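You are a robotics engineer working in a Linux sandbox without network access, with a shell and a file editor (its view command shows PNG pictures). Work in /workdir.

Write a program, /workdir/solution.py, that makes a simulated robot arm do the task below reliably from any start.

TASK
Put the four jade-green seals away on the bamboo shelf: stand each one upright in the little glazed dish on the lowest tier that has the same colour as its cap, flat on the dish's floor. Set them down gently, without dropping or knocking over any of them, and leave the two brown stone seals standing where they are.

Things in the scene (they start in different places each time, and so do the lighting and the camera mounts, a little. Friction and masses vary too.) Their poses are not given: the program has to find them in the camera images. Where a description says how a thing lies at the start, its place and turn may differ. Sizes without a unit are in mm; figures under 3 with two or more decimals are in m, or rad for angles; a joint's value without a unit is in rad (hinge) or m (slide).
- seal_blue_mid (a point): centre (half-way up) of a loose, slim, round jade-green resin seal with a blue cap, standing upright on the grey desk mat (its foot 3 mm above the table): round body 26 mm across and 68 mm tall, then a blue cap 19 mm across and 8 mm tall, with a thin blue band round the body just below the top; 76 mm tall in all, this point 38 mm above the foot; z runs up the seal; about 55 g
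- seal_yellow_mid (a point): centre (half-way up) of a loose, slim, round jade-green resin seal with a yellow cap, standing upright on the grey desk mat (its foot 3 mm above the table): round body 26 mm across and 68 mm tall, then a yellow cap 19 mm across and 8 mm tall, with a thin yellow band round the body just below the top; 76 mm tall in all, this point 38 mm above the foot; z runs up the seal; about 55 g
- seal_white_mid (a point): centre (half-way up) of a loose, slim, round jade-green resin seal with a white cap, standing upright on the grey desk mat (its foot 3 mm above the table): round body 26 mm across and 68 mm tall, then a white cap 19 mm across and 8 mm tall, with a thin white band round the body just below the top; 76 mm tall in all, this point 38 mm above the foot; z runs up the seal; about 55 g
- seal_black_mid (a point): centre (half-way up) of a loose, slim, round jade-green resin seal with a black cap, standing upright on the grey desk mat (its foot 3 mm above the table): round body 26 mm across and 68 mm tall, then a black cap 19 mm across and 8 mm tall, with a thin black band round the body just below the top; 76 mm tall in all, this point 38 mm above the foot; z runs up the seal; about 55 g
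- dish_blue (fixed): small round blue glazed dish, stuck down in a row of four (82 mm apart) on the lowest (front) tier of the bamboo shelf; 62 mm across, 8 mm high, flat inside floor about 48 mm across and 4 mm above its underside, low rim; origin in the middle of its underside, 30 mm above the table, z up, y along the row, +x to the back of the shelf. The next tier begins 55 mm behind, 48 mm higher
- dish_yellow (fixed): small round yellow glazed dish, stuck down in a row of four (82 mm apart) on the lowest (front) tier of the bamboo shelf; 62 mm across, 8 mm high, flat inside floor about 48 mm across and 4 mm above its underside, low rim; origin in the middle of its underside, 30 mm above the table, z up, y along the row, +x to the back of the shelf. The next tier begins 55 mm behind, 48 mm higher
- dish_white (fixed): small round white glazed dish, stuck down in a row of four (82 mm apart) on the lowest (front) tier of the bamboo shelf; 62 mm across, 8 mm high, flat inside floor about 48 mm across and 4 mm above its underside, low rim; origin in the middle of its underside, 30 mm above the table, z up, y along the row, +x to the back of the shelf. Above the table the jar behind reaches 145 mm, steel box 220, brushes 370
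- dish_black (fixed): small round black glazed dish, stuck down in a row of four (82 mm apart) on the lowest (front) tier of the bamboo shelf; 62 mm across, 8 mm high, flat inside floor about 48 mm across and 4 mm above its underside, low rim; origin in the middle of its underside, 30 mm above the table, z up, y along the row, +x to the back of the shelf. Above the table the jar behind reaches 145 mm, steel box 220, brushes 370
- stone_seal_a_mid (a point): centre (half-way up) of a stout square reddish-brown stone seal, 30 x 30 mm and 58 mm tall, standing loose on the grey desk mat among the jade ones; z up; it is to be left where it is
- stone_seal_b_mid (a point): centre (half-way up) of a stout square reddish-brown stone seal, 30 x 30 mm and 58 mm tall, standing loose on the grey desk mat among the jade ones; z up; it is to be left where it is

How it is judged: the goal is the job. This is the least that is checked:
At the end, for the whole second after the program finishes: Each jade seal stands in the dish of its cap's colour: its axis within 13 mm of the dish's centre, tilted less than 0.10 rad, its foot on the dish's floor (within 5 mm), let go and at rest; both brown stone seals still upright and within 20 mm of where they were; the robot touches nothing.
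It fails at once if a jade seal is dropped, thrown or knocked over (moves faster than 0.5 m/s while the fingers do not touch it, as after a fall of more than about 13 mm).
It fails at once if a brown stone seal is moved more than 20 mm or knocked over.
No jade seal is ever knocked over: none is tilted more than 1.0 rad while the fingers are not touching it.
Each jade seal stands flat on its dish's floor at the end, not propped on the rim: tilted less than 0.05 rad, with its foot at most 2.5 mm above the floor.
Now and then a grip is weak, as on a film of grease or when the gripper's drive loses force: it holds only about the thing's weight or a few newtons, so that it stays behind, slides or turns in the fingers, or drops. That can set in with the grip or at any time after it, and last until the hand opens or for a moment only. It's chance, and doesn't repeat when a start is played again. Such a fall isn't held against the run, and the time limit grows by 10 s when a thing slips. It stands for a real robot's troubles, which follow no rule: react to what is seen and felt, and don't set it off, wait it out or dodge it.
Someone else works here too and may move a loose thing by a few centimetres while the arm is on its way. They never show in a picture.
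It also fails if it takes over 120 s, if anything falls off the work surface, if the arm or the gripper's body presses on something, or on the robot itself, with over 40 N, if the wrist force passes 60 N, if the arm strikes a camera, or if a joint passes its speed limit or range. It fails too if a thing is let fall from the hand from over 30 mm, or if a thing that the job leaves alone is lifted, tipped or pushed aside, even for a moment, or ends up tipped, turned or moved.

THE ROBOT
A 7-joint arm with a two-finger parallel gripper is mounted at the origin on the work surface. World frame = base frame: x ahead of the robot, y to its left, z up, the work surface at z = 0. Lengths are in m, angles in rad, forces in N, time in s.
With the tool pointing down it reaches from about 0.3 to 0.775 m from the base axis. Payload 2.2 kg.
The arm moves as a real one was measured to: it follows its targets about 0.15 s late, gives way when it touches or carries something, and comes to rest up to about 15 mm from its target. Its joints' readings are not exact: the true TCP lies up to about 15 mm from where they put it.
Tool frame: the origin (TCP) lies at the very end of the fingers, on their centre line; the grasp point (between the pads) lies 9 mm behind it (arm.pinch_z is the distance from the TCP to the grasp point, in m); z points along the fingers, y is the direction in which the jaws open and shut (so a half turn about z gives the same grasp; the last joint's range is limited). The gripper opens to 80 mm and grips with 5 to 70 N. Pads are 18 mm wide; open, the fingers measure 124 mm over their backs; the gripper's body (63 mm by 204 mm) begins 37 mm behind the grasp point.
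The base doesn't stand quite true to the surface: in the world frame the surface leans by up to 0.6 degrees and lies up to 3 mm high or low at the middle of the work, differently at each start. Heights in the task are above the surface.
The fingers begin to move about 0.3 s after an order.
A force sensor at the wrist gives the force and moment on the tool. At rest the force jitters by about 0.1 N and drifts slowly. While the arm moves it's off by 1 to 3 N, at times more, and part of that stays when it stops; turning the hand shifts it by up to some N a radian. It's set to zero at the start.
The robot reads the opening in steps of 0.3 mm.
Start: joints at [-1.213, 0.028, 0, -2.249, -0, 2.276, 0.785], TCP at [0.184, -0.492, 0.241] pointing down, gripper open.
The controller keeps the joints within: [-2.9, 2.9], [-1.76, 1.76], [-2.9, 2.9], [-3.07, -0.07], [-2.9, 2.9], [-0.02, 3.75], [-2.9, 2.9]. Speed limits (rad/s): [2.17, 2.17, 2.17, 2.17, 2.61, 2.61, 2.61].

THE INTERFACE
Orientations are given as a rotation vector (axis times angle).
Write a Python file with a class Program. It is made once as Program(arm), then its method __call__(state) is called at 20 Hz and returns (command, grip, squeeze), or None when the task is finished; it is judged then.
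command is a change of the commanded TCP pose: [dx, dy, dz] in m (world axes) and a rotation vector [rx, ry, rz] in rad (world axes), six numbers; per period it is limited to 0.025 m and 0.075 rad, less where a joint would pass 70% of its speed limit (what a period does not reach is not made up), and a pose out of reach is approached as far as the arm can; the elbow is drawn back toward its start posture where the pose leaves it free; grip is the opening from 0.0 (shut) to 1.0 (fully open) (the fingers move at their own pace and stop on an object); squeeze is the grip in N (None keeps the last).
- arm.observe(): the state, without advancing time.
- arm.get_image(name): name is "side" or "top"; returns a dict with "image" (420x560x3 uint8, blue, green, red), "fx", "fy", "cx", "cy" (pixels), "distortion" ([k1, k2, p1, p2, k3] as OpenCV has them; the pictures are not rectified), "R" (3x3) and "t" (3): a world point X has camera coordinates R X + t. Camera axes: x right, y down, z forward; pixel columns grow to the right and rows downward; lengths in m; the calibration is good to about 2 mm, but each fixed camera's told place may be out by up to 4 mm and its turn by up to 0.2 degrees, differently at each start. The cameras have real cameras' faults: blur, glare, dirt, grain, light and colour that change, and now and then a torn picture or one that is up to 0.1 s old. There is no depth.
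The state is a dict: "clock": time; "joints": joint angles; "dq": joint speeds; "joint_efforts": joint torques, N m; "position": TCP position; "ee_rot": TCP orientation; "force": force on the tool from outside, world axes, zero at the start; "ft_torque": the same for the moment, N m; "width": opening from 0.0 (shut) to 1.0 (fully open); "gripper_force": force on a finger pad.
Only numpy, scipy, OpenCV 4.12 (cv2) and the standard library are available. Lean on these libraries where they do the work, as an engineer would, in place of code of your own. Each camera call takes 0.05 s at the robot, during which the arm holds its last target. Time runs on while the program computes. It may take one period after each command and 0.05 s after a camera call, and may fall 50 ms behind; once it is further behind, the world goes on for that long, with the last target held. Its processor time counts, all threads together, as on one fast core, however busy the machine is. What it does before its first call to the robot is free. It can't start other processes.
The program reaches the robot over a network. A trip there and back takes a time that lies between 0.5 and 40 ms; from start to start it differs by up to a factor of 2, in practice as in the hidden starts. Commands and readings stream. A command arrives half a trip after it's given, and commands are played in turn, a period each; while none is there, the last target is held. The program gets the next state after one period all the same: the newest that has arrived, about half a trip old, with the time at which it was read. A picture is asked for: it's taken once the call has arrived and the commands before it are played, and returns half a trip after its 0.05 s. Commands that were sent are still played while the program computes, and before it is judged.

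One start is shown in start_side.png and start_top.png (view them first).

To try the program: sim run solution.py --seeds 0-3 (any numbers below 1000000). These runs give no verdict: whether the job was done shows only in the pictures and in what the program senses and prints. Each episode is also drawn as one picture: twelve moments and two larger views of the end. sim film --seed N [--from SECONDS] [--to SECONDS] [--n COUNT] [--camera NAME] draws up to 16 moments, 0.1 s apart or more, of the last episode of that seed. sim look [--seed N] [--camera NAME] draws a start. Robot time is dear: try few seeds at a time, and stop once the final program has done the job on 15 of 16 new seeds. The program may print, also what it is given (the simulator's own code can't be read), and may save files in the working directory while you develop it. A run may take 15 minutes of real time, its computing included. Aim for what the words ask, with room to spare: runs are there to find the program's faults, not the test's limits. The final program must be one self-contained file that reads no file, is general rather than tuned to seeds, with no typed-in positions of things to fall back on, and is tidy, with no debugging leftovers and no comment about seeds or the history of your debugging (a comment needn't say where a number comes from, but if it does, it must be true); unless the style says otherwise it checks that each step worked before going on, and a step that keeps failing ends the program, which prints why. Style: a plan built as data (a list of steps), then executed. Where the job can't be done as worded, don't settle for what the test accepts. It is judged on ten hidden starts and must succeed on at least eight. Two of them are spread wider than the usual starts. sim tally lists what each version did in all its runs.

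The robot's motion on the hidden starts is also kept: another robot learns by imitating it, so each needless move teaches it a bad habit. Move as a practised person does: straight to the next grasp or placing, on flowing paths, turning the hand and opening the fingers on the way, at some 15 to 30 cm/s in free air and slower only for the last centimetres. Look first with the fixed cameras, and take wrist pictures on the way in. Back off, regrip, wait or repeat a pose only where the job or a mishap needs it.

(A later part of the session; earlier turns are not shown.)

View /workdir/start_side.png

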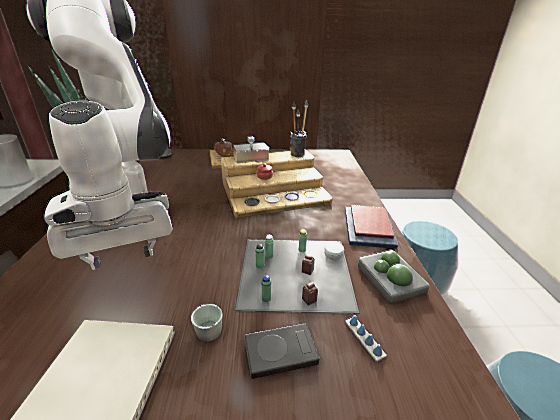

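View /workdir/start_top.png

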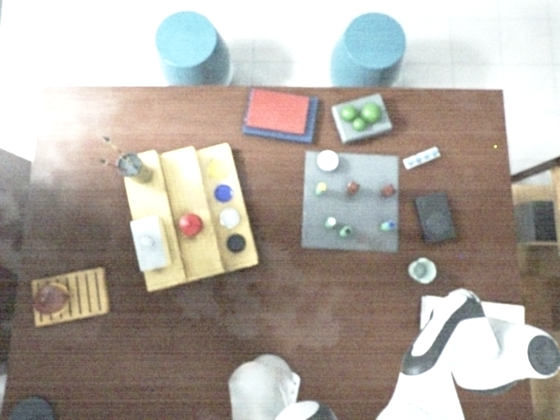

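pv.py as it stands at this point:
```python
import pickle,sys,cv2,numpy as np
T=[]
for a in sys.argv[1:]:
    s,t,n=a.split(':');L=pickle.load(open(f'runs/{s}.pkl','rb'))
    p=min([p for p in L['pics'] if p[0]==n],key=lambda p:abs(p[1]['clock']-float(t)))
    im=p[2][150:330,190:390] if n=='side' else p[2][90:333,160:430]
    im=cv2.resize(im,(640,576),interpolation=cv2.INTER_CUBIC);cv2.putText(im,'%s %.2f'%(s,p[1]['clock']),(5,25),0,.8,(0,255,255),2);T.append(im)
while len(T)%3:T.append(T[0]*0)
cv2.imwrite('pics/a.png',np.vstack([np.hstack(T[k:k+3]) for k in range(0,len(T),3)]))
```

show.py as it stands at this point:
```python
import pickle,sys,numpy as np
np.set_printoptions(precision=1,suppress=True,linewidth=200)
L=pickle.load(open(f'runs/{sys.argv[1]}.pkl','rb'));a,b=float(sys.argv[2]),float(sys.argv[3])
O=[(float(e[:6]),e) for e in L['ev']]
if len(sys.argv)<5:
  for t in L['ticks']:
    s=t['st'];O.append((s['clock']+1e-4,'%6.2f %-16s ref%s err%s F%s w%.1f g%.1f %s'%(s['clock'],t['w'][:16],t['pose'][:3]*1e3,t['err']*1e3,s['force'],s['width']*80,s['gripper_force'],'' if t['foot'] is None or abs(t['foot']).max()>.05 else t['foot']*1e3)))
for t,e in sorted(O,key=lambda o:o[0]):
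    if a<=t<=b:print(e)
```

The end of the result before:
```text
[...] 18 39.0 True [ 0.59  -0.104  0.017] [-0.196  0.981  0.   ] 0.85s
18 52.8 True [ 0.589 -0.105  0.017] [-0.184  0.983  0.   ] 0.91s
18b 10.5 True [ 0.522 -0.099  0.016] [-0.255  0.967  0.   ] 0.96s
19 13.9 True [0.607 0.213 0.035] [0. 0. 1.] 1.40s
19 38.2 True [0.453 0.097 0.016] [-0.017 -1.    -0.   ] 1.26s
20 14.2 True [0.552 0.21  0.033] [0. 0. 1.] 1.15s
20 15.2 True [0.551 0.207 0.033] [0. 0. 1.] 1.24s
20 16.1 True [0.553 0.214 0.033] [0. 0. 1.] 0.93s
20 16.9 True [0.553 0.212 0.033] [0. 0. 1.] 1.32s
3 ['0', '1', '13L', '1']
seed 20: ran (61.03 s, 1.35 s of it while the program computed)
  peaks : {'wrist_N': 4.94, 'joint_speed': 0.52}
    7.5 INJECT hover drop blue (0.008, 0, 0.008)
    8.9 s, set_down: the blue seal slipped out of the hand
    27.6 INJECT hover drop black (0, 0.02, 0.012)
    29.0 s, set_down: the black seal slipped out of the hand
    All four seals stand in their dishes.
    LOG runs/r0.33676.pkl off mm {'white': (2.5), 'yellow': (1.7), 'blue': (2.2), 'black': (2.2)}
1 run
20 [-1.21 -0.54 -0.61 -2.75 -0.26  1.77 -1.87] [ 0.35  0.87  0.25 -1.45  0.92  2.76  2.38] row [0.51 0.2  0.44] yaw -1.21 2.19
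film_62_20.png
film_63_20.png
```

```bash
cd /workdir && python3 pv.py 20:14:top 20:14.2:side 20:34:top 20:34.5:side 20:99:side; python3 - <<'E'
import pickle
T=pickle.load(open('runs/20.pkl','rb'))['ticks'];l=None
for t in T:
    w=t['w'].split('/')[0]
    if w!=l:print('%.1f %s'%(t['st']['clock'],w),end='; ')
    l=w
E
```

View /workdir/pics/a.png

```text
0.5 reach; 3.4 grasp; 4.7 carry; 7.5 set_down; 8.9 recover; 14.5 reach; 17.0 grasp; 18.4 carry; 20.8 set_down; 21.0 let_go; 21.5 reach; 23.8 grasp; 25.2 carry; 27.6 set_down; 29.0 recover; 34.3 reach; 39.2 grasp; 40.8 carry; 46.4 set_down; 47.3 let_go; 47.9 reach; 49.8 grasp; 51.1 carry; 53.4 set_down; 54.2 let_go; 54.7 reach; 55.7 grasp; 57.1 carry; 57.8 set_down; 58.0 let_go; 58.5 withdraw; 59.6 ;
```

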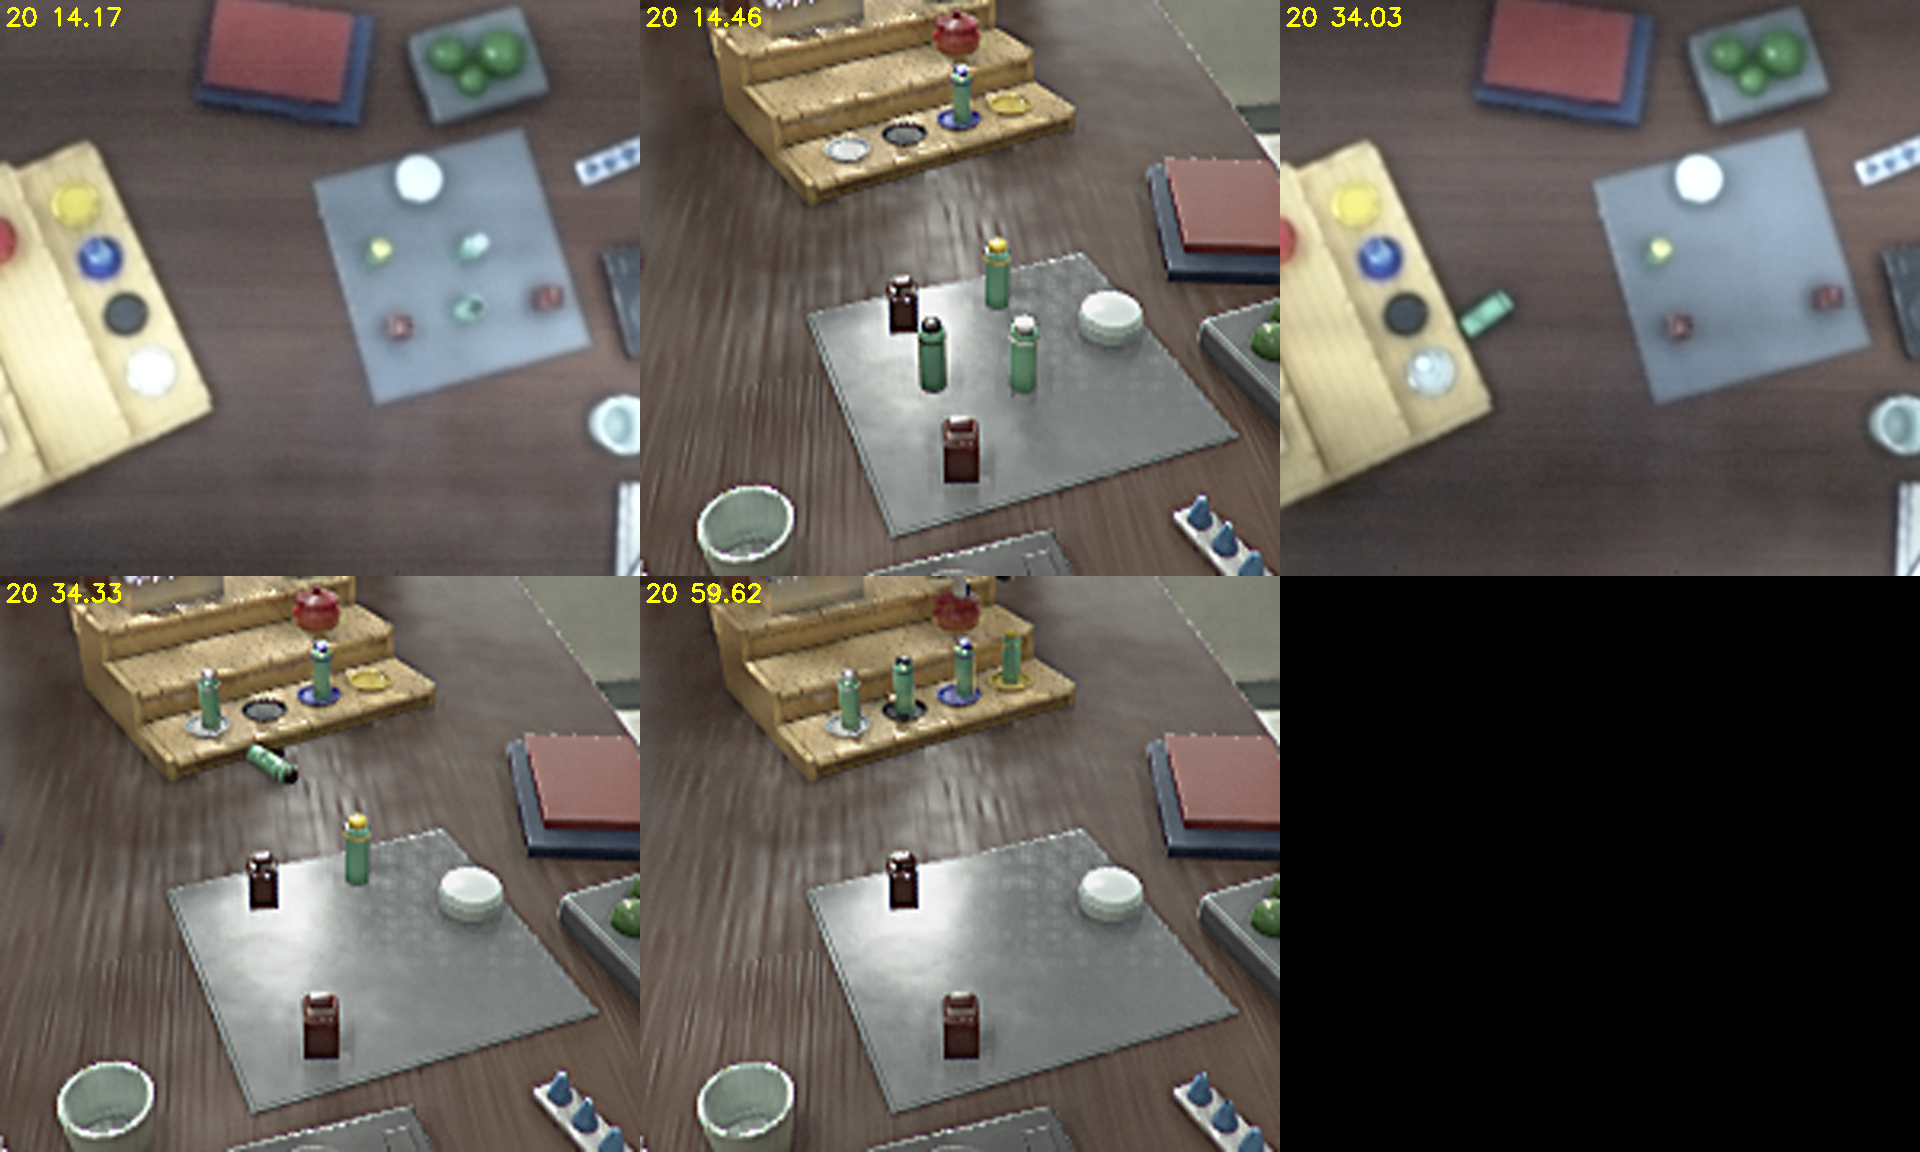

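```bash
cd /workdir && python3 show.py 20 20.3 21.6; python3 show.py 20 56.9 58.6; sim tally | tail -9
```

```text
 20.30 carry/carry      ref[418.8 102.5 130.8] err[ 1.9  1.1 -1.8  0.3  1.9  0.2] F[-0.3  1.5 -0.8] w24.8 g25.0 
 20.35 carry/carry      ref[415.2 111.6 127.9] err[ 2.1  1.7 -2.2  1.2  1.7  0.2] F[ 0.  -0.2 -0.2] w24.8 g25.0 
 20.40 carry/carry      ref[412.1 119.7 125.1] err[ 2.   2.3 -2.5  2.7  2.  -0.1] F[-1.5  0.6 -0.6] w24.8 g25.0 [ 16.  -48.7  48.5]
 20.45 carry/carry      ref[409.3 126.9 122.3] err[ 1.8  2.7 -2.5  3.7  2.2 -0.3] F[-0.6  0.9 -0.4] w24.8 g25.0 [ 12.8 -40.   45.7]
 20.50 carry/carry      ref[406.9 133.1 119.8] err[ 1.4  2.9 -2.2  4.   2.2 -0.3] F[-0.   0.8 -1. ] w24.8 g25.0 [  9.9 -31.9  42.5]
 20.55 carry/carry      ref[404.9 138.3 117.5] err[ 1.   2.8 -1.7  3.7  1.8 -0.3] F[-0.4  1.  -1.4] w24.8 g25.0 [  7.4 -24.4  39.2]
 20.60 carry/carry      ref[403.3 142.3 115.7] err[ 0.6  2.6 -1.   3.   1.4 -0.2] F[-0.5  0.8 -1.6] w24.8 g25.0 [  5.3 -17.7  36. ]
 20.65 carry/carry      ref[402.2 145.1 114.3] err[ 0.4  2.3 -0.3  1.9  1.1  0. ] F[ 0.1  0.2 -2.1] w24.8 g25.0 [  3.4 -12.1  33. ]
 20.70 carry/carry      ref[401.6 146.6 113.5] err[0.3 2.  0.3 0.7 0.9 0.2] F[-0.5 -0.1 -1.4] w24.8 g25.0 [ 1.8 -7.5 30.4]
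 20.82 set_down/set_dow ref[401.5 146.9 112.6] err[-0.   0.5  1.2 -2.4  1.1  0. ] F[-0.2  0.9 -1.8] w24.8 g25.0 [ 0.3 -0.5 29.7]
 20.82 side see_held   0.12 -0.88 f0.92 c0.49 16ms drift -0.02 -0.03
 20.87 set_down/set_dow ref[401.5 146.9 110.5] err[-0.2 -0.4  1.  -2.8  1.  -0.6] F[-0.9  0.5 -1.3] w24.8 g25.0 [ 0.4  0.5 29.6]
 20.92 set_down/set_dow ref[401.5 146.8 107.4] err[-0.9 -0.4  0.3 -3.2  2.  -0.6] F[-0.1 -0.  -0.2] w24.8 g25.0 [ 1.1  0.7 29.9]
 20.97 set_down/set_dow ref[401.5 146.8 103.8] err[-1.  -0.3 -0.9 -3.2  1.3  0.5] F[ 0.4 -0.4  0.5] w24.8 g25.0 [ 1.2  0.6 29.3]
 21.02 let_go           ref[401.5 146.8 109.4] err[-0.6 -0.3 -1.3 -2.8 -0.5  1.4] F[ 0.2 -0.7  0.2] w24.8 g25.0 [ 0.7  0.6 26.9]
 21.13 top see_wrist  -0.38 -0.62 f0.84 c0.72 10ms drift 0.14 0.36
 21.13 top follow_stones   0.62  0.12 f0.86 c0.29 8ms
 21.13 top follow_stones   0.12  0.12 f0.92 c0.26 8ms
 21.19 side see_seal yellow  0.38  0.38 f0.93 c0.32 16ms drift 0.10 -0.10
 21.19 side see_seal black  0.12 -0.38 f0.86 c0.27 16ms drift 0.10 -0.10
 21.19 let_go/until     ref[401.5 146.8 109.4] err[ 1.2 -0.4 10.9 -2.5 -8.   3.3] F[-0.5 -0.2 -2.5] w24.8 g25.0 
 21.24 let_go/until     ref[401.5 146.8 109.4] err[ 0.2 -0.6  9.9 -3.1 -5.2  3.3] F[-0.4  0.2 -1.7] w24.8 g25.0 
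 21.29 let_go/until     ref[401.5 146.8 109.4] err[-1.2 -0.9  8.1 -3.9 -0.8  3.3] F[ 0.2  0.1 -0.8] w24.8 g25.0 
 21.34 let_go/until     ref[401.5 146.8 109.4] err[-2.3 -1.1  6.4 -4.4  3.4  3.2] F[-0.5  0.1 -0.4] w25.4 g3.0 
 21.39 let_go/until     ref[401.5 146.8 109.4] err[-3.1 -1.3  4.8 -4.8  7.2  2.9] F[-0.4 -0.3  0. ] w28.3 g0.0 
 21.44 let_go/until     ref[401.5 146.8 109.4] err[-3.7 -1.5  3.5 -5.  10.2  2.5] F[-0.1  0.5 -0.2] w32.4 g0.0 
 21.49 let_go/until     ref[401.5 146.8 109.4] err[-4.1 -1.7  2.7 -5.1 12.1  2.4] F[0.  0.6 0. ] w37.2 g0.0 
 21.54 reach/reach      ref[401.5 146.8 111.1] err[-4.2 -1.8  2.3 -5.1 12.9  2.5] F[-0.1  0.3 -0.1] w42.3 g0.0 
 21.59 reach/reach      ref[401.5 146.8 115.5] err[-4.2 -1.9  2.3 -4.9 13.   2.7] F[ 0.   0.1 -0.3] w47.1 g0.0 
 56.91 grasp/until      ref[553.5 209.8  85.5] err[ 0.3 -0.1  0.2  1.1 -2.   1. ] F[-0.2  0.1 -0.1] w37.5 g0.0 
 56.96 grasp/until      ref[553.5 209.8  85.5] err[ 0.3 -0.1  0.2  1.  -1.9  1. ] F[-0.1 -0.1 -0.2] w32.4 g0.0 
 57.01 grasp/until      ref[553.5 209.8  85.5] err[ 0.2 -0.2  0.1  0.8 -1.3  1. ] F[0.1 0.3 0.1] w27.7 g0.0 
 57.06 carry/carry      ref[553.5 209.8  87.3] err[ 0.1 -0.2  0.1  0.6 -0.8  1. ] F[-0.2  0.  -0.3] w24.8 g25.0 [ 3.9 -7.   0. ]
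 57.11 carry/carry      ref[553.5 209.8  92.3] err[ 0.1 -0.2  0.1  0.6 -0.8  1. ] F[-0.2  0.1 -0.5] w24.8 g25.0 [ 3.9 -7.   0. ]
 57.16 carry/carry      ref[553.5 209.8  99.6] err[ 0.  -0.2  1.4  0.5 -0.6  1. ] F[ 0.1  0.2 -1.4] w24.8 g25.0 [ 4.  -7.   0.2]
 57.21 carry/carry      ref[553.5 209.8 108.4] err[-0.7 -0.5  3.8 -0.7  2.5  1.1] F[-0.7 -0.3 -3.6] w24.8 g25.0 [ 4.9 -6.7  2.2]
 57.26 carry/carry      ref[553.5 209.8 117.9] err[-2.  -0.9  5.  -3.2  6.4  1.1] F[-0.2  0.2 -2.7] w24.8 g25.0 [ 6.4 -6.1  7.9]
 57.31 carry/carry      ref[553.4 209.9 127.2] err[-2.5 -1.   4.9 -4.8  6.1  0.8] F[-1.  -0.4 -1.1] w24.8 g25.0 [ 6.9 -5.9 16.4]
 57.36 carry/carry      ref[553.  210.6 135.4] err[-2.5 -0.9  4.  -5.4  4.   0.4] F[-1.   0.3 -0.8] w24.8 g25.0 [ 6.8 -6.  26.7]
 57.41 carry/carry      ref[552.3 211.9 141.7] err[-2.2 -0.7  2.5 -5.2  1.6  0.4] F[-0.5  0.8  0.2] w24.8 g25.0 [ 6.3 -6.2 37.4]
 57.46 carry/carry      ref[551.5 213.4 142.6] err[-1.7 -0.1  1.1 -4.2 -0.9 -4.8] F[ 0.7 -0.2  0.8] w24.8 g25.0 [ 5.3 -6.2 47.3]
 57.51 carry/carry      ref[550.6 214.9 138.1] err[-0.6  0.2  0.1 -2.3 -3.5 -7.3] F[ 0.4 -0.1  1.9] w24.8 g25.0 
 57.56 carry/carry      ref[549.9 216.2 131.6] err[ 1.   0.2 -0.9 -0.1 -7.  -6.6] F[-0.4 -0.4  2.9] w24.8 g25.0 
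 57.61 carry/carry      ref[549.5 216.9 124.8] err[  3.1   0.4  -1.5   2.8 -12.   -5. ] F[-0.2  0.1  1.4] w24.8 g25.0 
 57.66 carry/carry      ref[549.4 217.1 118.8] err[  4.4   0.8  -1.1   5.4 -14.4  -3.3] F[-1.1  0.2  0.4] w24.8 g25.0 [-4.5 -2.2 48.6]
 57.71 carry/carry      ref[549.4 217.1 114.7] err[  3.9   1.   -0.7   5.7 -10.5  -1.4] F[-0.5  1.4 -0.3] w24.8 g25.0 [-4.3 -1.5 41.5]
 57.82 set_down/set_dow ref[549.4 217.1 113.4] err[ 1.4  1.2 -0.2  3.5  0.9  1.7] F[-0.1  0.2 -2.2] w24.8 g25.0 [-2.3 -0.4 31.6]
 57.82 side see_held  -0.62 -1.12 f0.90 c0.43 12ms drift 0.21 0.58
 57.87 set_down/set_dow ref[549.5 217.  112.6] err[0.4 0.9 0.9 1.6 5.3 1.9] F[-0.3 -0.2 -2.4] w24.8 g25.0 [-1.  -0.1 29.8]
 57.92 set_down/set_dow ref[549.5 216.9 110.6] err[-0.6  0.5 -0.1  0.2  8.6  1.9] F[-0.7  0.1 -1. ] w24.8 g25.0 [ 0.1  0.4 30.2]
 57.97 set_down/set_dow ref[549.7 216.8 107.7] err[-1.8  0.  -1.9 -0.8 11.2  2. ] F[0.3 0.1 0.2] w24.8 g25.0 [ 1.4  0.9 31.3]
 58.02 let_go           ref[549.7 216.8 114.2] err[-1.9 -0.2 -3.2 -1.  10.8  2.2] F[0.2 0.4 0.6] w24.8 g25.0 [ 1.7  1.  30.9]
 58.13 top see_wrist  -0.62  0.12 f0.83 c0.72 9ms drift 0.24 0.42
 58.13 top follow_stones   0.12 -0.12 f0.87 c0.28 8ms
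 58.13 top follow_stones   0.12 -0.12 f0.91 c0.24 13ms
 58.19 let_go/until     ref[549.7 216.8 114.2] err[ 0.1  0.   9.8  1.4 -0.5  1. ] F[-0.7 -0.3 -2.6] w24.8 g25.0 
 58.24 let_go/until     ref[549.7 216.8 114.2] err[-0.8 -0.3  8.5  0.4  2.1  1.1] F[ 0.4 -0.1 -1.2] w24.8 g25.0 
 58.29 let_go/until     ref[549.7 216.8 114.2] err[-2.2 -0.8  6.5 -1.1  6.   1.1] F[ 0.8  0.5 -0.5] w24.8 g25.0 
 58.34 let_go/until     ref[549.7 216.8 114.2] err[-3.1 -1.2  4.7 -2.2  9.1  1.1] F[ 0.1  0.5 -0.4] w25.4 g2.1 
 58.39 let_go/until     ref[549.7 216.8 114.2] err[-3.6 -1.3  3.3 -3.1 11.4  1.1] F[-0.1 -0.   0.4] w28.3 g0.0 
 58.44 let_go/until     ref[549.7 216.8 114.2] err[-4.  -1.5  2.3 -3.6 13.   1.1] F[ 0.3 -0.   0.2] w32.4 g0.0 
 58.49 let_go/until     ref[549.7 216.8 114.2] err[-4.1 -1.5  1.8 -3.9 13.8  1.1] F[0.2 0.  0.2] w37.2 g0.0 
 58.54 withdraw/arrive  ref[549.7 216.8 115.9] err[-4.2 -1.5  1.7 -4.  13.9  1.1] F[-0.1  0.  -0. ] w42.3 g0.0 
 58.59 withdraw/arrive  ref[549.7 216.8 120.4] err[-4.2 -1.5  1.7 -4.  13.9  1.1] F[-0.1  0.  -0.1] w47.1 g0.0 
version 10, dev.py: 1 runs, on seeds 16; peak wrist force 60 N, highest fall 62 mm, largest shift of a thing to be left alone 0 mm
version 11, dev.py: 1 runs, on seeds 16; peak wrist force 4 N, highest fall 71 mm, largest shift of a thing to be left alone 0 mm
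version 12, dev.py: 1 runs, on seeds 16; peak wrist force 8 N, highest fall 53 mm, largest shift of a thing to be left alone 0 mm
version 13, dev.py: 2 runs, on seeds 17-18; peak wrist force 8 N, highest fall 82 mm, largest shift of a thing to be left alone 1 mm
version 14, dev.py: 1 runs, on seeds 18; peak wrist force 3 N, highest fall 62 mm, largest shift of a thing to be left alone 0 mm
version 15, dev.py: 1 runs, on seeds 19; peak wrist force 12 N, highest fall 33 mm, largest shift of a thing to be left alone 0 mm
version 16, dev.py: 1 runs, on seeds 20; peak wrist force 3 N, highest fall 25 mm, largest shift of a thing to be left alone 0 mm
version 17, dev.py: 1 runs, on seeds 20; peak wrist force 5 N, highest fall 25 mm, largest shift of a thing to be left alone 0 mm
The program as it stands hasn't run.
```

```bash
cd /workdir && cat > td.py <<'E'
import pickle,sys,numpy as np
for s in sys.argv[1:]:
    T=pickle.load(open(f'runs/{s}.pkl','rb'))['ticks'];F=np.array([t['st']['force'][2] for t in T]);i=0
    while i<len(T):
        if T[i]['w'].startswith('set_down'):
            j=i
            while T[j]['w'].startswith('set_down'):j+=1
            b=np.median(F[i-30:i+1]);L=F[i:j+1]-b;H=np.array([t['foot'][2]*1e3 if t['foot'] is not None else np.nan for t in T[i:j+1]])
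            air=L[H>4]
            if len(air):print(s,'%.1f base %.1f first %.1f air %.1f..%.1f  end:'%(T[i]['st']['clock'],b,L[0],air.min(),air.max()),' '.join('%.1f/%.1f'%x for x in zip(H[-7:],L[-7:])))
            i=j
        i+=1
E
python3 td.py 0 1 2 3 5 6 7 8 9 11 12 13 14 15 16 17 19 20
```

```text
0 6.8 base -0.5 first -0.6 air -0.6..1.2  end: 2.4/-0.1 2.4/0.0 2.2/1.8 2.2/1.6 2.1/3.3 2.0/4.6 2.0/5.6
0 13.8 base -0.5 first -0.4 air -0.6..0.9  end: 8.2/-0.1 5.1/-0.6 2.8/-0.5 2.0/1.1 2.1/1.8 2.1/1.4 2.0/2.4
0 19.4 base -0.2 first -0.8 air -0.8..0.4  end: 8.4/-0.5 5.3/-0.3 2.9/-1.0 1.3/-1.0 1.2/0.1 1.3/-0.0 1.0/4.3
0 25.3 base -0.6 first 0.2 air -0.3..0.8  end: 4.1/-0.1 2.8/0.2 2.1/0.3 1.5/0.5 1.3/1.0 1.3/2.0 1.2/2.5
1 6.4 base -0.7 first 0.3 air -1.2..1.2  end: 5.7/0.2 5.2/0.0 4.4/0.3 3.3/0.1 2.0/-0.2 0.6/-0.0 -0.7/14.3
1 15.3 base -0.7 first 0.0 air -1.0..1.3  end: 5.6/-0.2 5.3/-0.0 4.7/0.2 3.8/0.2 2.6/-0.1 1.3/-0.1 0.0/12.5
1 24.2 base -0.2 first -0.0 air -1.4..1.3  end: 5.3/-0.3 5.0/-0.2 4.4/-0.1 3.5/0.0 2.4/-0.1 1.1/-0.4 -0.1/10.8
1 31.2 base -0.5 first -0.1 air -1.0..1.7  end: 5.0/0.3 4.0/0.3 2.9/-0.1 1.7/-0.1 0.5/-0.2 0.3/1.8 0.2/4.2
2 7.1 base -0.4 first -0.1 air -0.6..1.3  end: 6.3/-0.2 6.0/0.2 5.4/-0.2 4.5/-0.1 3.4/0.0 2.2/0.1 1.4/4.4
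2 13.9 base -0.3 first -0.3 air -1.0..1.1  end: 7.0/-1.0 5.7/-0.4 5.3/-0.3 5.2/0.0 4.8/0.3 4.0/0.4 2.9/13.4
2 20.1 base -0.6 first 0.1 air -0.9..0.9  end: 5.8/0.1 5.0/0.3 4.0/0.3 2.8/0.4 1.7/0.2 0.6/0.5 0.0/3.6
2 25.9 base -0.6 first 0.0 air -0.7..1.2  end: 6.2/-0.6 5.4/-0.1 4.8/0.3 4.0/-0.1 3.0/-0.0 1.9/0.1 0.9/6.1
3 7.0 base -0.8 first -0.2 air -1.0..0.5  end: 4.9/-1.0 4.8/0.1 4.8/-0.2 4.6/0.1 4.3/0.4 3.5/0.3 3.2/7.6
3 14.6 base -0.8 first -0.2 air -0.8..0.9  end: 4.8/0.1 4.1/0.2 3.3/0.1 2.3/0.0 1.3/0.0 0.3/0.0 -0.8/19.5
3 21.5 base -0.8 first -0.1 air -1.0..1.6  end: 4.8/-0.5 4.3/-0.1 3.8/-0.2 3.1/-0.0 2.2/0.3 1.1/0.1 1.0/2.1
3 27.8 base -1.1 first 0.2 air -0.7..1.0  end: 4.1/0.6 3.4/0.3 2.6/0.2 1.7/0.2 0.7/0.2 0.5/0.6 0.4/3.9
5 6.2 base -0.6 first -0.0 air -0.7..0.9  end: 8.0/-0.3 6.2/-0.1 5.3/-0.1 4.7/0.2 3.9/-0.3 3.1/-0.3 2.3/11.8
5 13.7 base -0.6 first -0.1 air -0.7..1.2  end: 4.3/0.0 3.4/0.2 2.5/0.7 1.8/1.0 1.2/1.1 0.5/1.3 -0.3/12.5
5 20.3 base -0.7 first 0.1 air -1.0..3.0  end: 13.4/-0.2 9.6/-0.6 6.5/-1.0 5.7/1.0 5.7/0.8 5.7/2.1 5.6/3.0
5 26.5 base -0.3 first -0.4 air -0.8..1.0  end: 6.0/-0.8 5.1/-0.6 4.6/0.1 4.0/0.2 3.2/0.2 2.2/0.2 1.4/5.1
6 6.8 base -0.5 first 0.0 air -1.0..1.0  end: 7.6/-0.1 6.1/-0.4 5.5/0.2 5.0/0.2 4.5/-0.2 3.9/-0.1 3.1/12.1
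6 15.9 base -0.6 first -0.1 air -0.9..1.2  end: 6.1/-0.7 5.0/-0.1 4.1/0.3 3.2/-0.2 2.3/-0.0 2.2/0.5 2.1/4.1
6 23.7 base -0.7 first 0.1 air -0.4..1.2  end: 5.6/-0.3 4.8/-0.1 4.3/0.3 3.8/0.6 3.1/0.5 2.3/0.1 1.3/16.4
6 31.5 base -0.9 first 0.3 air -0.3..1.0  end: 5.1/0.0 4.7/0.4 4.1/0.7 3.3/0.3 2.4/0.2 1.3/0.3 0.4/2.6
7 6.2 base -0.6 first 0.0 air -1.1..0.9  end: 5.5/-0.5 5.1/-0.3 5.0/-0.0 4.9/0.0 4.5/0.3 3.7/0.4 2.5/11.3
7 14.2 base -0.9 first 0.2 air -0.7..1.1  end: 7.4/-0.7 5.6/-0.2 4.8/-0.1 4.3/0.4 3.7/0.4 3.0/0.7 2.6/1.9
7 21.5 base -0.4 first -0.2 air -0.8..0.7  end: 7.7/-0.7 5.8/-0.5 4.7/-0.3 3.9/-0.2 2.9/-0.1 2.0/-0.0 1.0/15.0
7 27.3 base -0.6 first -0.1 air -0.6..0.8  end: 5.9/-0.4 4.9/0.1 4.1/0.1 3.3/-0.3 2.4/-0.2 1.5/0.1 0.7/8.9
8 7.2 base -0.6 first 0.2 air -1.0..1.1  end: 5.0/0.5 4.7/0.5 4.0/0.3 2.9/0.7 1.3/0.2 -0.4/-0.0 -1.9/9.8
8 15.3 base -0.3 first -0.2 air -0.8..1.1  end: 4.5/-0.2 3.7/0.0 2.9/-0.3 2.0/-0.1 0.9/-0.2 -0.2/-0.2 -0.8/2.3
8 22.7 base -0.6 first 0.1 air -0.6..0.8  end: 3.9/-0.2 3.1/0.0 2.3/0.2 1.4/0.4 0.4/-0.2 -0.7/0.6 -0.9/2.6
8 29.4 base -0.6 first -0.0 air -0.5..0.9  end: 3.7/0.3 3.0/0.3 2.0/0.3 0.9/-0.1 -0.3/0.4 -0.7/1.0 -0.8/4.2
9 6.4 base -0.6 first -0.4 air -0.8..0.8  end: 3.2/0.2 3.2/-0.3 3.2/-0.2 3.0/-0.0 2.4/0.1 1.2/-0.3 -0.3/21.3
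9 15.3 base -0.8 first -0.3 air -0.5..0.8  end: 4.3/-0.4 3.8/0.2 3.4/0.2 2.8/0.1 2.2/0.1 1.2/0.2 0.4/2.9
9 23.6 base -0.6 first -0.4 air -1.0..0.7  end: 4.3/-1.0 3.2/-0.5 2.4/-0.4 1.7/-0.2 1.1/-0.0 1.0/1.3 0.9/4.5
9 30.9 base -0.6 first 0.0 air -0.6..1.1  end: 3.0/-0.3 2.4/0.1 2.2/-0.2 2.2/-0.0 2.0/0.0 1.3/0.2 0.2/11.7
11 6.8 base -0.9 first -0.1 air -0.8..1.6  end: 6.2/-0.8 4.0/-0.4 3.5/0.1 3.4/0.1 3.3/1.7 3.2/2.6 3.0/2.9
11 15.3 base -0.3 first -0.3 air -0.5..1.0  end: 7.0/-0.4 5.1/-0.5 4.2/-0.1 3.8/0.5 3.2/0.2 2.4/0.2 1.5/10.0
11 23.4 base -0.7 first 0.0 air -0.7..0.7  end: 2.8/0.0 1.7/-0.1 0.6/0.2 -0.5/-0.1 -0.7/1.2 -0.8/4.4 -0.8/6.1
11 29.6 base -0.5 first -0.6 air -0.6..1.0  end: 3.9/-0.1 3.2/0.1 2.4/0.1 1.5/0.3 0.3/0.1 -0.5/4.4 -0.5/3.4
12 6.7 base -0.6 first 0.1 air -1.1..1.1  end: 5.9/-0.6 3.8/-0.3 3.0/3.9 3.0/1.4 3.0/1.2 2.9/2.3 2.9/3.4
12 13.8 base -0.5 first -0.0 air -0.8..1.6  end: 3.9/0.4 3.0/-0.0 2.0/0.4 1.0/0.0 -0.1/-0.0 -0.9/5.6 -0.8/4.7
12 20.6 base -0.3 first -0.6 air -0.6..0.9  end: 4.3/-0.4 3.8/0.2 3.2/0.3 2.4/0.2 1.4/0.4 0.8/1.8 0.7/4.6
12 27.0 base -0.4 first -0.1 air -0.6..1.2  end: 2.3/0.1 1.3/-0.1 0.2/0.0 -0.9/0.1 -2.0/-0.1 -2.5/1.9 -2.5/5.0
13 6.7 base -0.4 first -0.5 air -0.6..1.0  end: 5.8/-0.6 3.8/-0.9 3.3/0.5 3.3/1.1 3.2/1.4 3.2/2.1 3.2/4.1
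13 15.0 base -0.8 first -0.4 air -0.6..1.3  end: 3.2/0.2 2.9/0.1 2.5/0.5 1.8/0.4 0.6/1.3 0.5/6.5 0.5/5.3
13 22.3 base -0.8 first 0.1 air -0.7..1.4  end: 4.3/0.2 3.6/0.7 2.8/0.4 1.9/0.2 0.9/0.3 0.1/6.4 0.1/5.0
13 29.0 base -0.8 first -0.1 air -0.8..0.9  end: 10.5/-0.5 7.5/-0.8 5.5/-0.6 4.4/0.1 3.7/0.3 2.7/-0.0 1.9/7.6
14 7.2 base -0.9 first 0.5 air -0.8..1.8  end: 5.2/-0.7 4.2/-0.4 3.6/0.4 2.8/0.3 2.7/0.9 2.7/3.7 2.6/5.3
14 15.0 base -0.8 first 0.1 air -0.3..1.7  end: 1.6/0.1 0.6/0.1 -0.4/1.9 -1.1/2.1 -1.9/2.0 -2.4/6.0 -2.4/5.5
14 23.5 base -0.9 first -0.4 air -0.5..1.3  end: 3.9/-0.3 3.5/0.3 2.9/0.3 2.1/1.1 1.4/1.5 0.6/1.6 -0.2/1.8
14 30.4 base -0.9 first -0.0 air -0.5..1.2  end: 4.3/0.3 3.6/0.4 2.9/0.3 2.1/0.4 1.8/0.8 1.8/2.6 1.7/4.4
15 7.2 base -0.6 first 0.2 air -0.9..4.6  end: 14.1/-0.4 10.2/-0.9 7.1/-0.7 5.0/-0.7 4.9/0.6 4.8/4.5 4.7/4.6
15 18.9 base -0.6 first -0.4 air -0.4..22.6  end: 29.2/1.5 26.8/0.7 23.0/0.7 18.5/0.1 14.0/-0.2 9.9/-0.3 6.7/22.6
15 29.9 base -0.5 first -0.2 air -0.2..0.8  end: 1.1/0.3 0.2/0.5 -0.8/0.6 -2.0/0.4 -3.2/0.3 -3.5/2.2 -3.5/4.6
15 35.7 base -0.9 first -0.5 air -0.5..1.2  end: 4.4/0.4 3.4/0.8 2.4/0.8 1.3/0.8 0.2/0.9 0.1/3.1 0.1/5.3
16 7.2 base -0.7 first 0.3 air -0.8..1.4  end: 5.1/-0.8 4.1/-0.1 3.5/0.0 2.7/-0.0 2.4/1.2 2.3/4.8 2.3/6.2
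16 44.5 base -0.6 first -0.5 air -0.6..1.5  end: 6.5/-0.5 6.4/0.2 6.0/0.2 4.7/-0.5 2.7/-0.1 0.6/-0.0 -1.2/7.2
16 51.7 base -0.5 first -0.3 air -0.7..1.4  end: 4.3/-0.4 3.7/0.1 2.9/-0.0 2.1/4.4 2.1/0.3 2.0/3.4 2.0/5.0
16 58.9 base -0.6 first -0.3 air -0.7..1.1  end: 10.7/-0.3 7.7/-0.7 5.7/-0.3 4.6/0.3 3.8/0.4 3.3/2.4 3.3/4.7
17 27.9 base -0.1 first -0.7 air -1.2..0.6  end: 5.6/-0.9 4.8/-0.2 4.1/-0.1 3.2/-0.3 2.3/-0.3 1.3/-0.2 0.3/8.0
17 40.9 base -0.7 first 0.0 air -0.4..1.4  end: 9.9/-0.2 6.9/0.4 5.1/-0.4 4.3/0.0 3.7/0.2 3.1/5.1 3.2/3.4
17 47.9 base -0.3 first 2.6 air 0.0..0.6  end: 4.9/0.1 4.2/0.6 3.0/0.3 1.4/7.1 1.3/4.6 1.2/6.0 1.2/6.7
17 55.1 base -0.3 first -0.3 air -0.8..1.0  end: 5.0/-0.6 4.2/-0.1 3.7/0.4 3.1/0.2 2.7/0.5 2.6/2.7 2.6/4.3
19 6.9 base -1.0 first 0.3 air -0.8..1.2  end: 40.7/1.2 40.5/0.8 40.3/1.0 40.2/1.0 40.2/0.7 40.3/0.8 nan/1.0
19 20.1 base -0.7 first -0.6 air -1.0..5.0  end: 12.2/0.3 11.1/-0.0 9.8/-0.4 8.8/2.3 8.8/2.3 8.8/3.2 8.7/5.0
19 27.2 base -0.4 first -0.1 air -0.9..1.0  end: 4.1/0.1 3.1/0.1 2.1/0.0 1.1/-0.2 0.9/1.0 0.8/3.9 0.8/5.1
19 60.7 base -0.6 first -0.0 air -0.4..10.1  end: 28.5/0.5 27.8/0.9 25.5/0.4 21.7/0.2 17.5/0.2 13.4/-0.4 12.8/10.1
20 7.5 base -0.5 first 0.3 air -1.0..0.6  end: 37.9/0.1 37.7/0.2 37.6/0.3 37.5/0.2 37.4/0.6 37.4/0.4 nan/0.4
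20 20.8 base -0.9 first -1.0 air -1.0..1.4  end: 29.7/-1.0 29.6/-0.5 29.9/0.7 29.3/1.4 26.9/1.1
20 27.6 base -0.7 first -0.4 air -0.7..0.9  end: 39.7/0.9 40.0/0.9 40.2/0.7 40.2/0.7 40.2/0.4 40.1/0.7 nan/0.8
20 46.4 base -0.7 first -0.2 air -0.9..1.4  end: 5.1/0.6 4.5/0.4 3.5/0.3 2.2/0.3 0.8/0.2 0.1/6.5 0.1/5.0
20 53.4 base -0.5 first -0.7 air -0.8..0.9  end: 5.4/-0.7 4.5/-0.7 4.0/-0.1 3.3/-0.1 2.5/0.2 1.6/6.0 1.7/5.5
20 57.8 base -0.2 first -1.9 air -2.2..0.8  end: 31.6/-1.9 29.8/-2.2 30.2/-0.7 31.3/0.4 30.9/0.8
```

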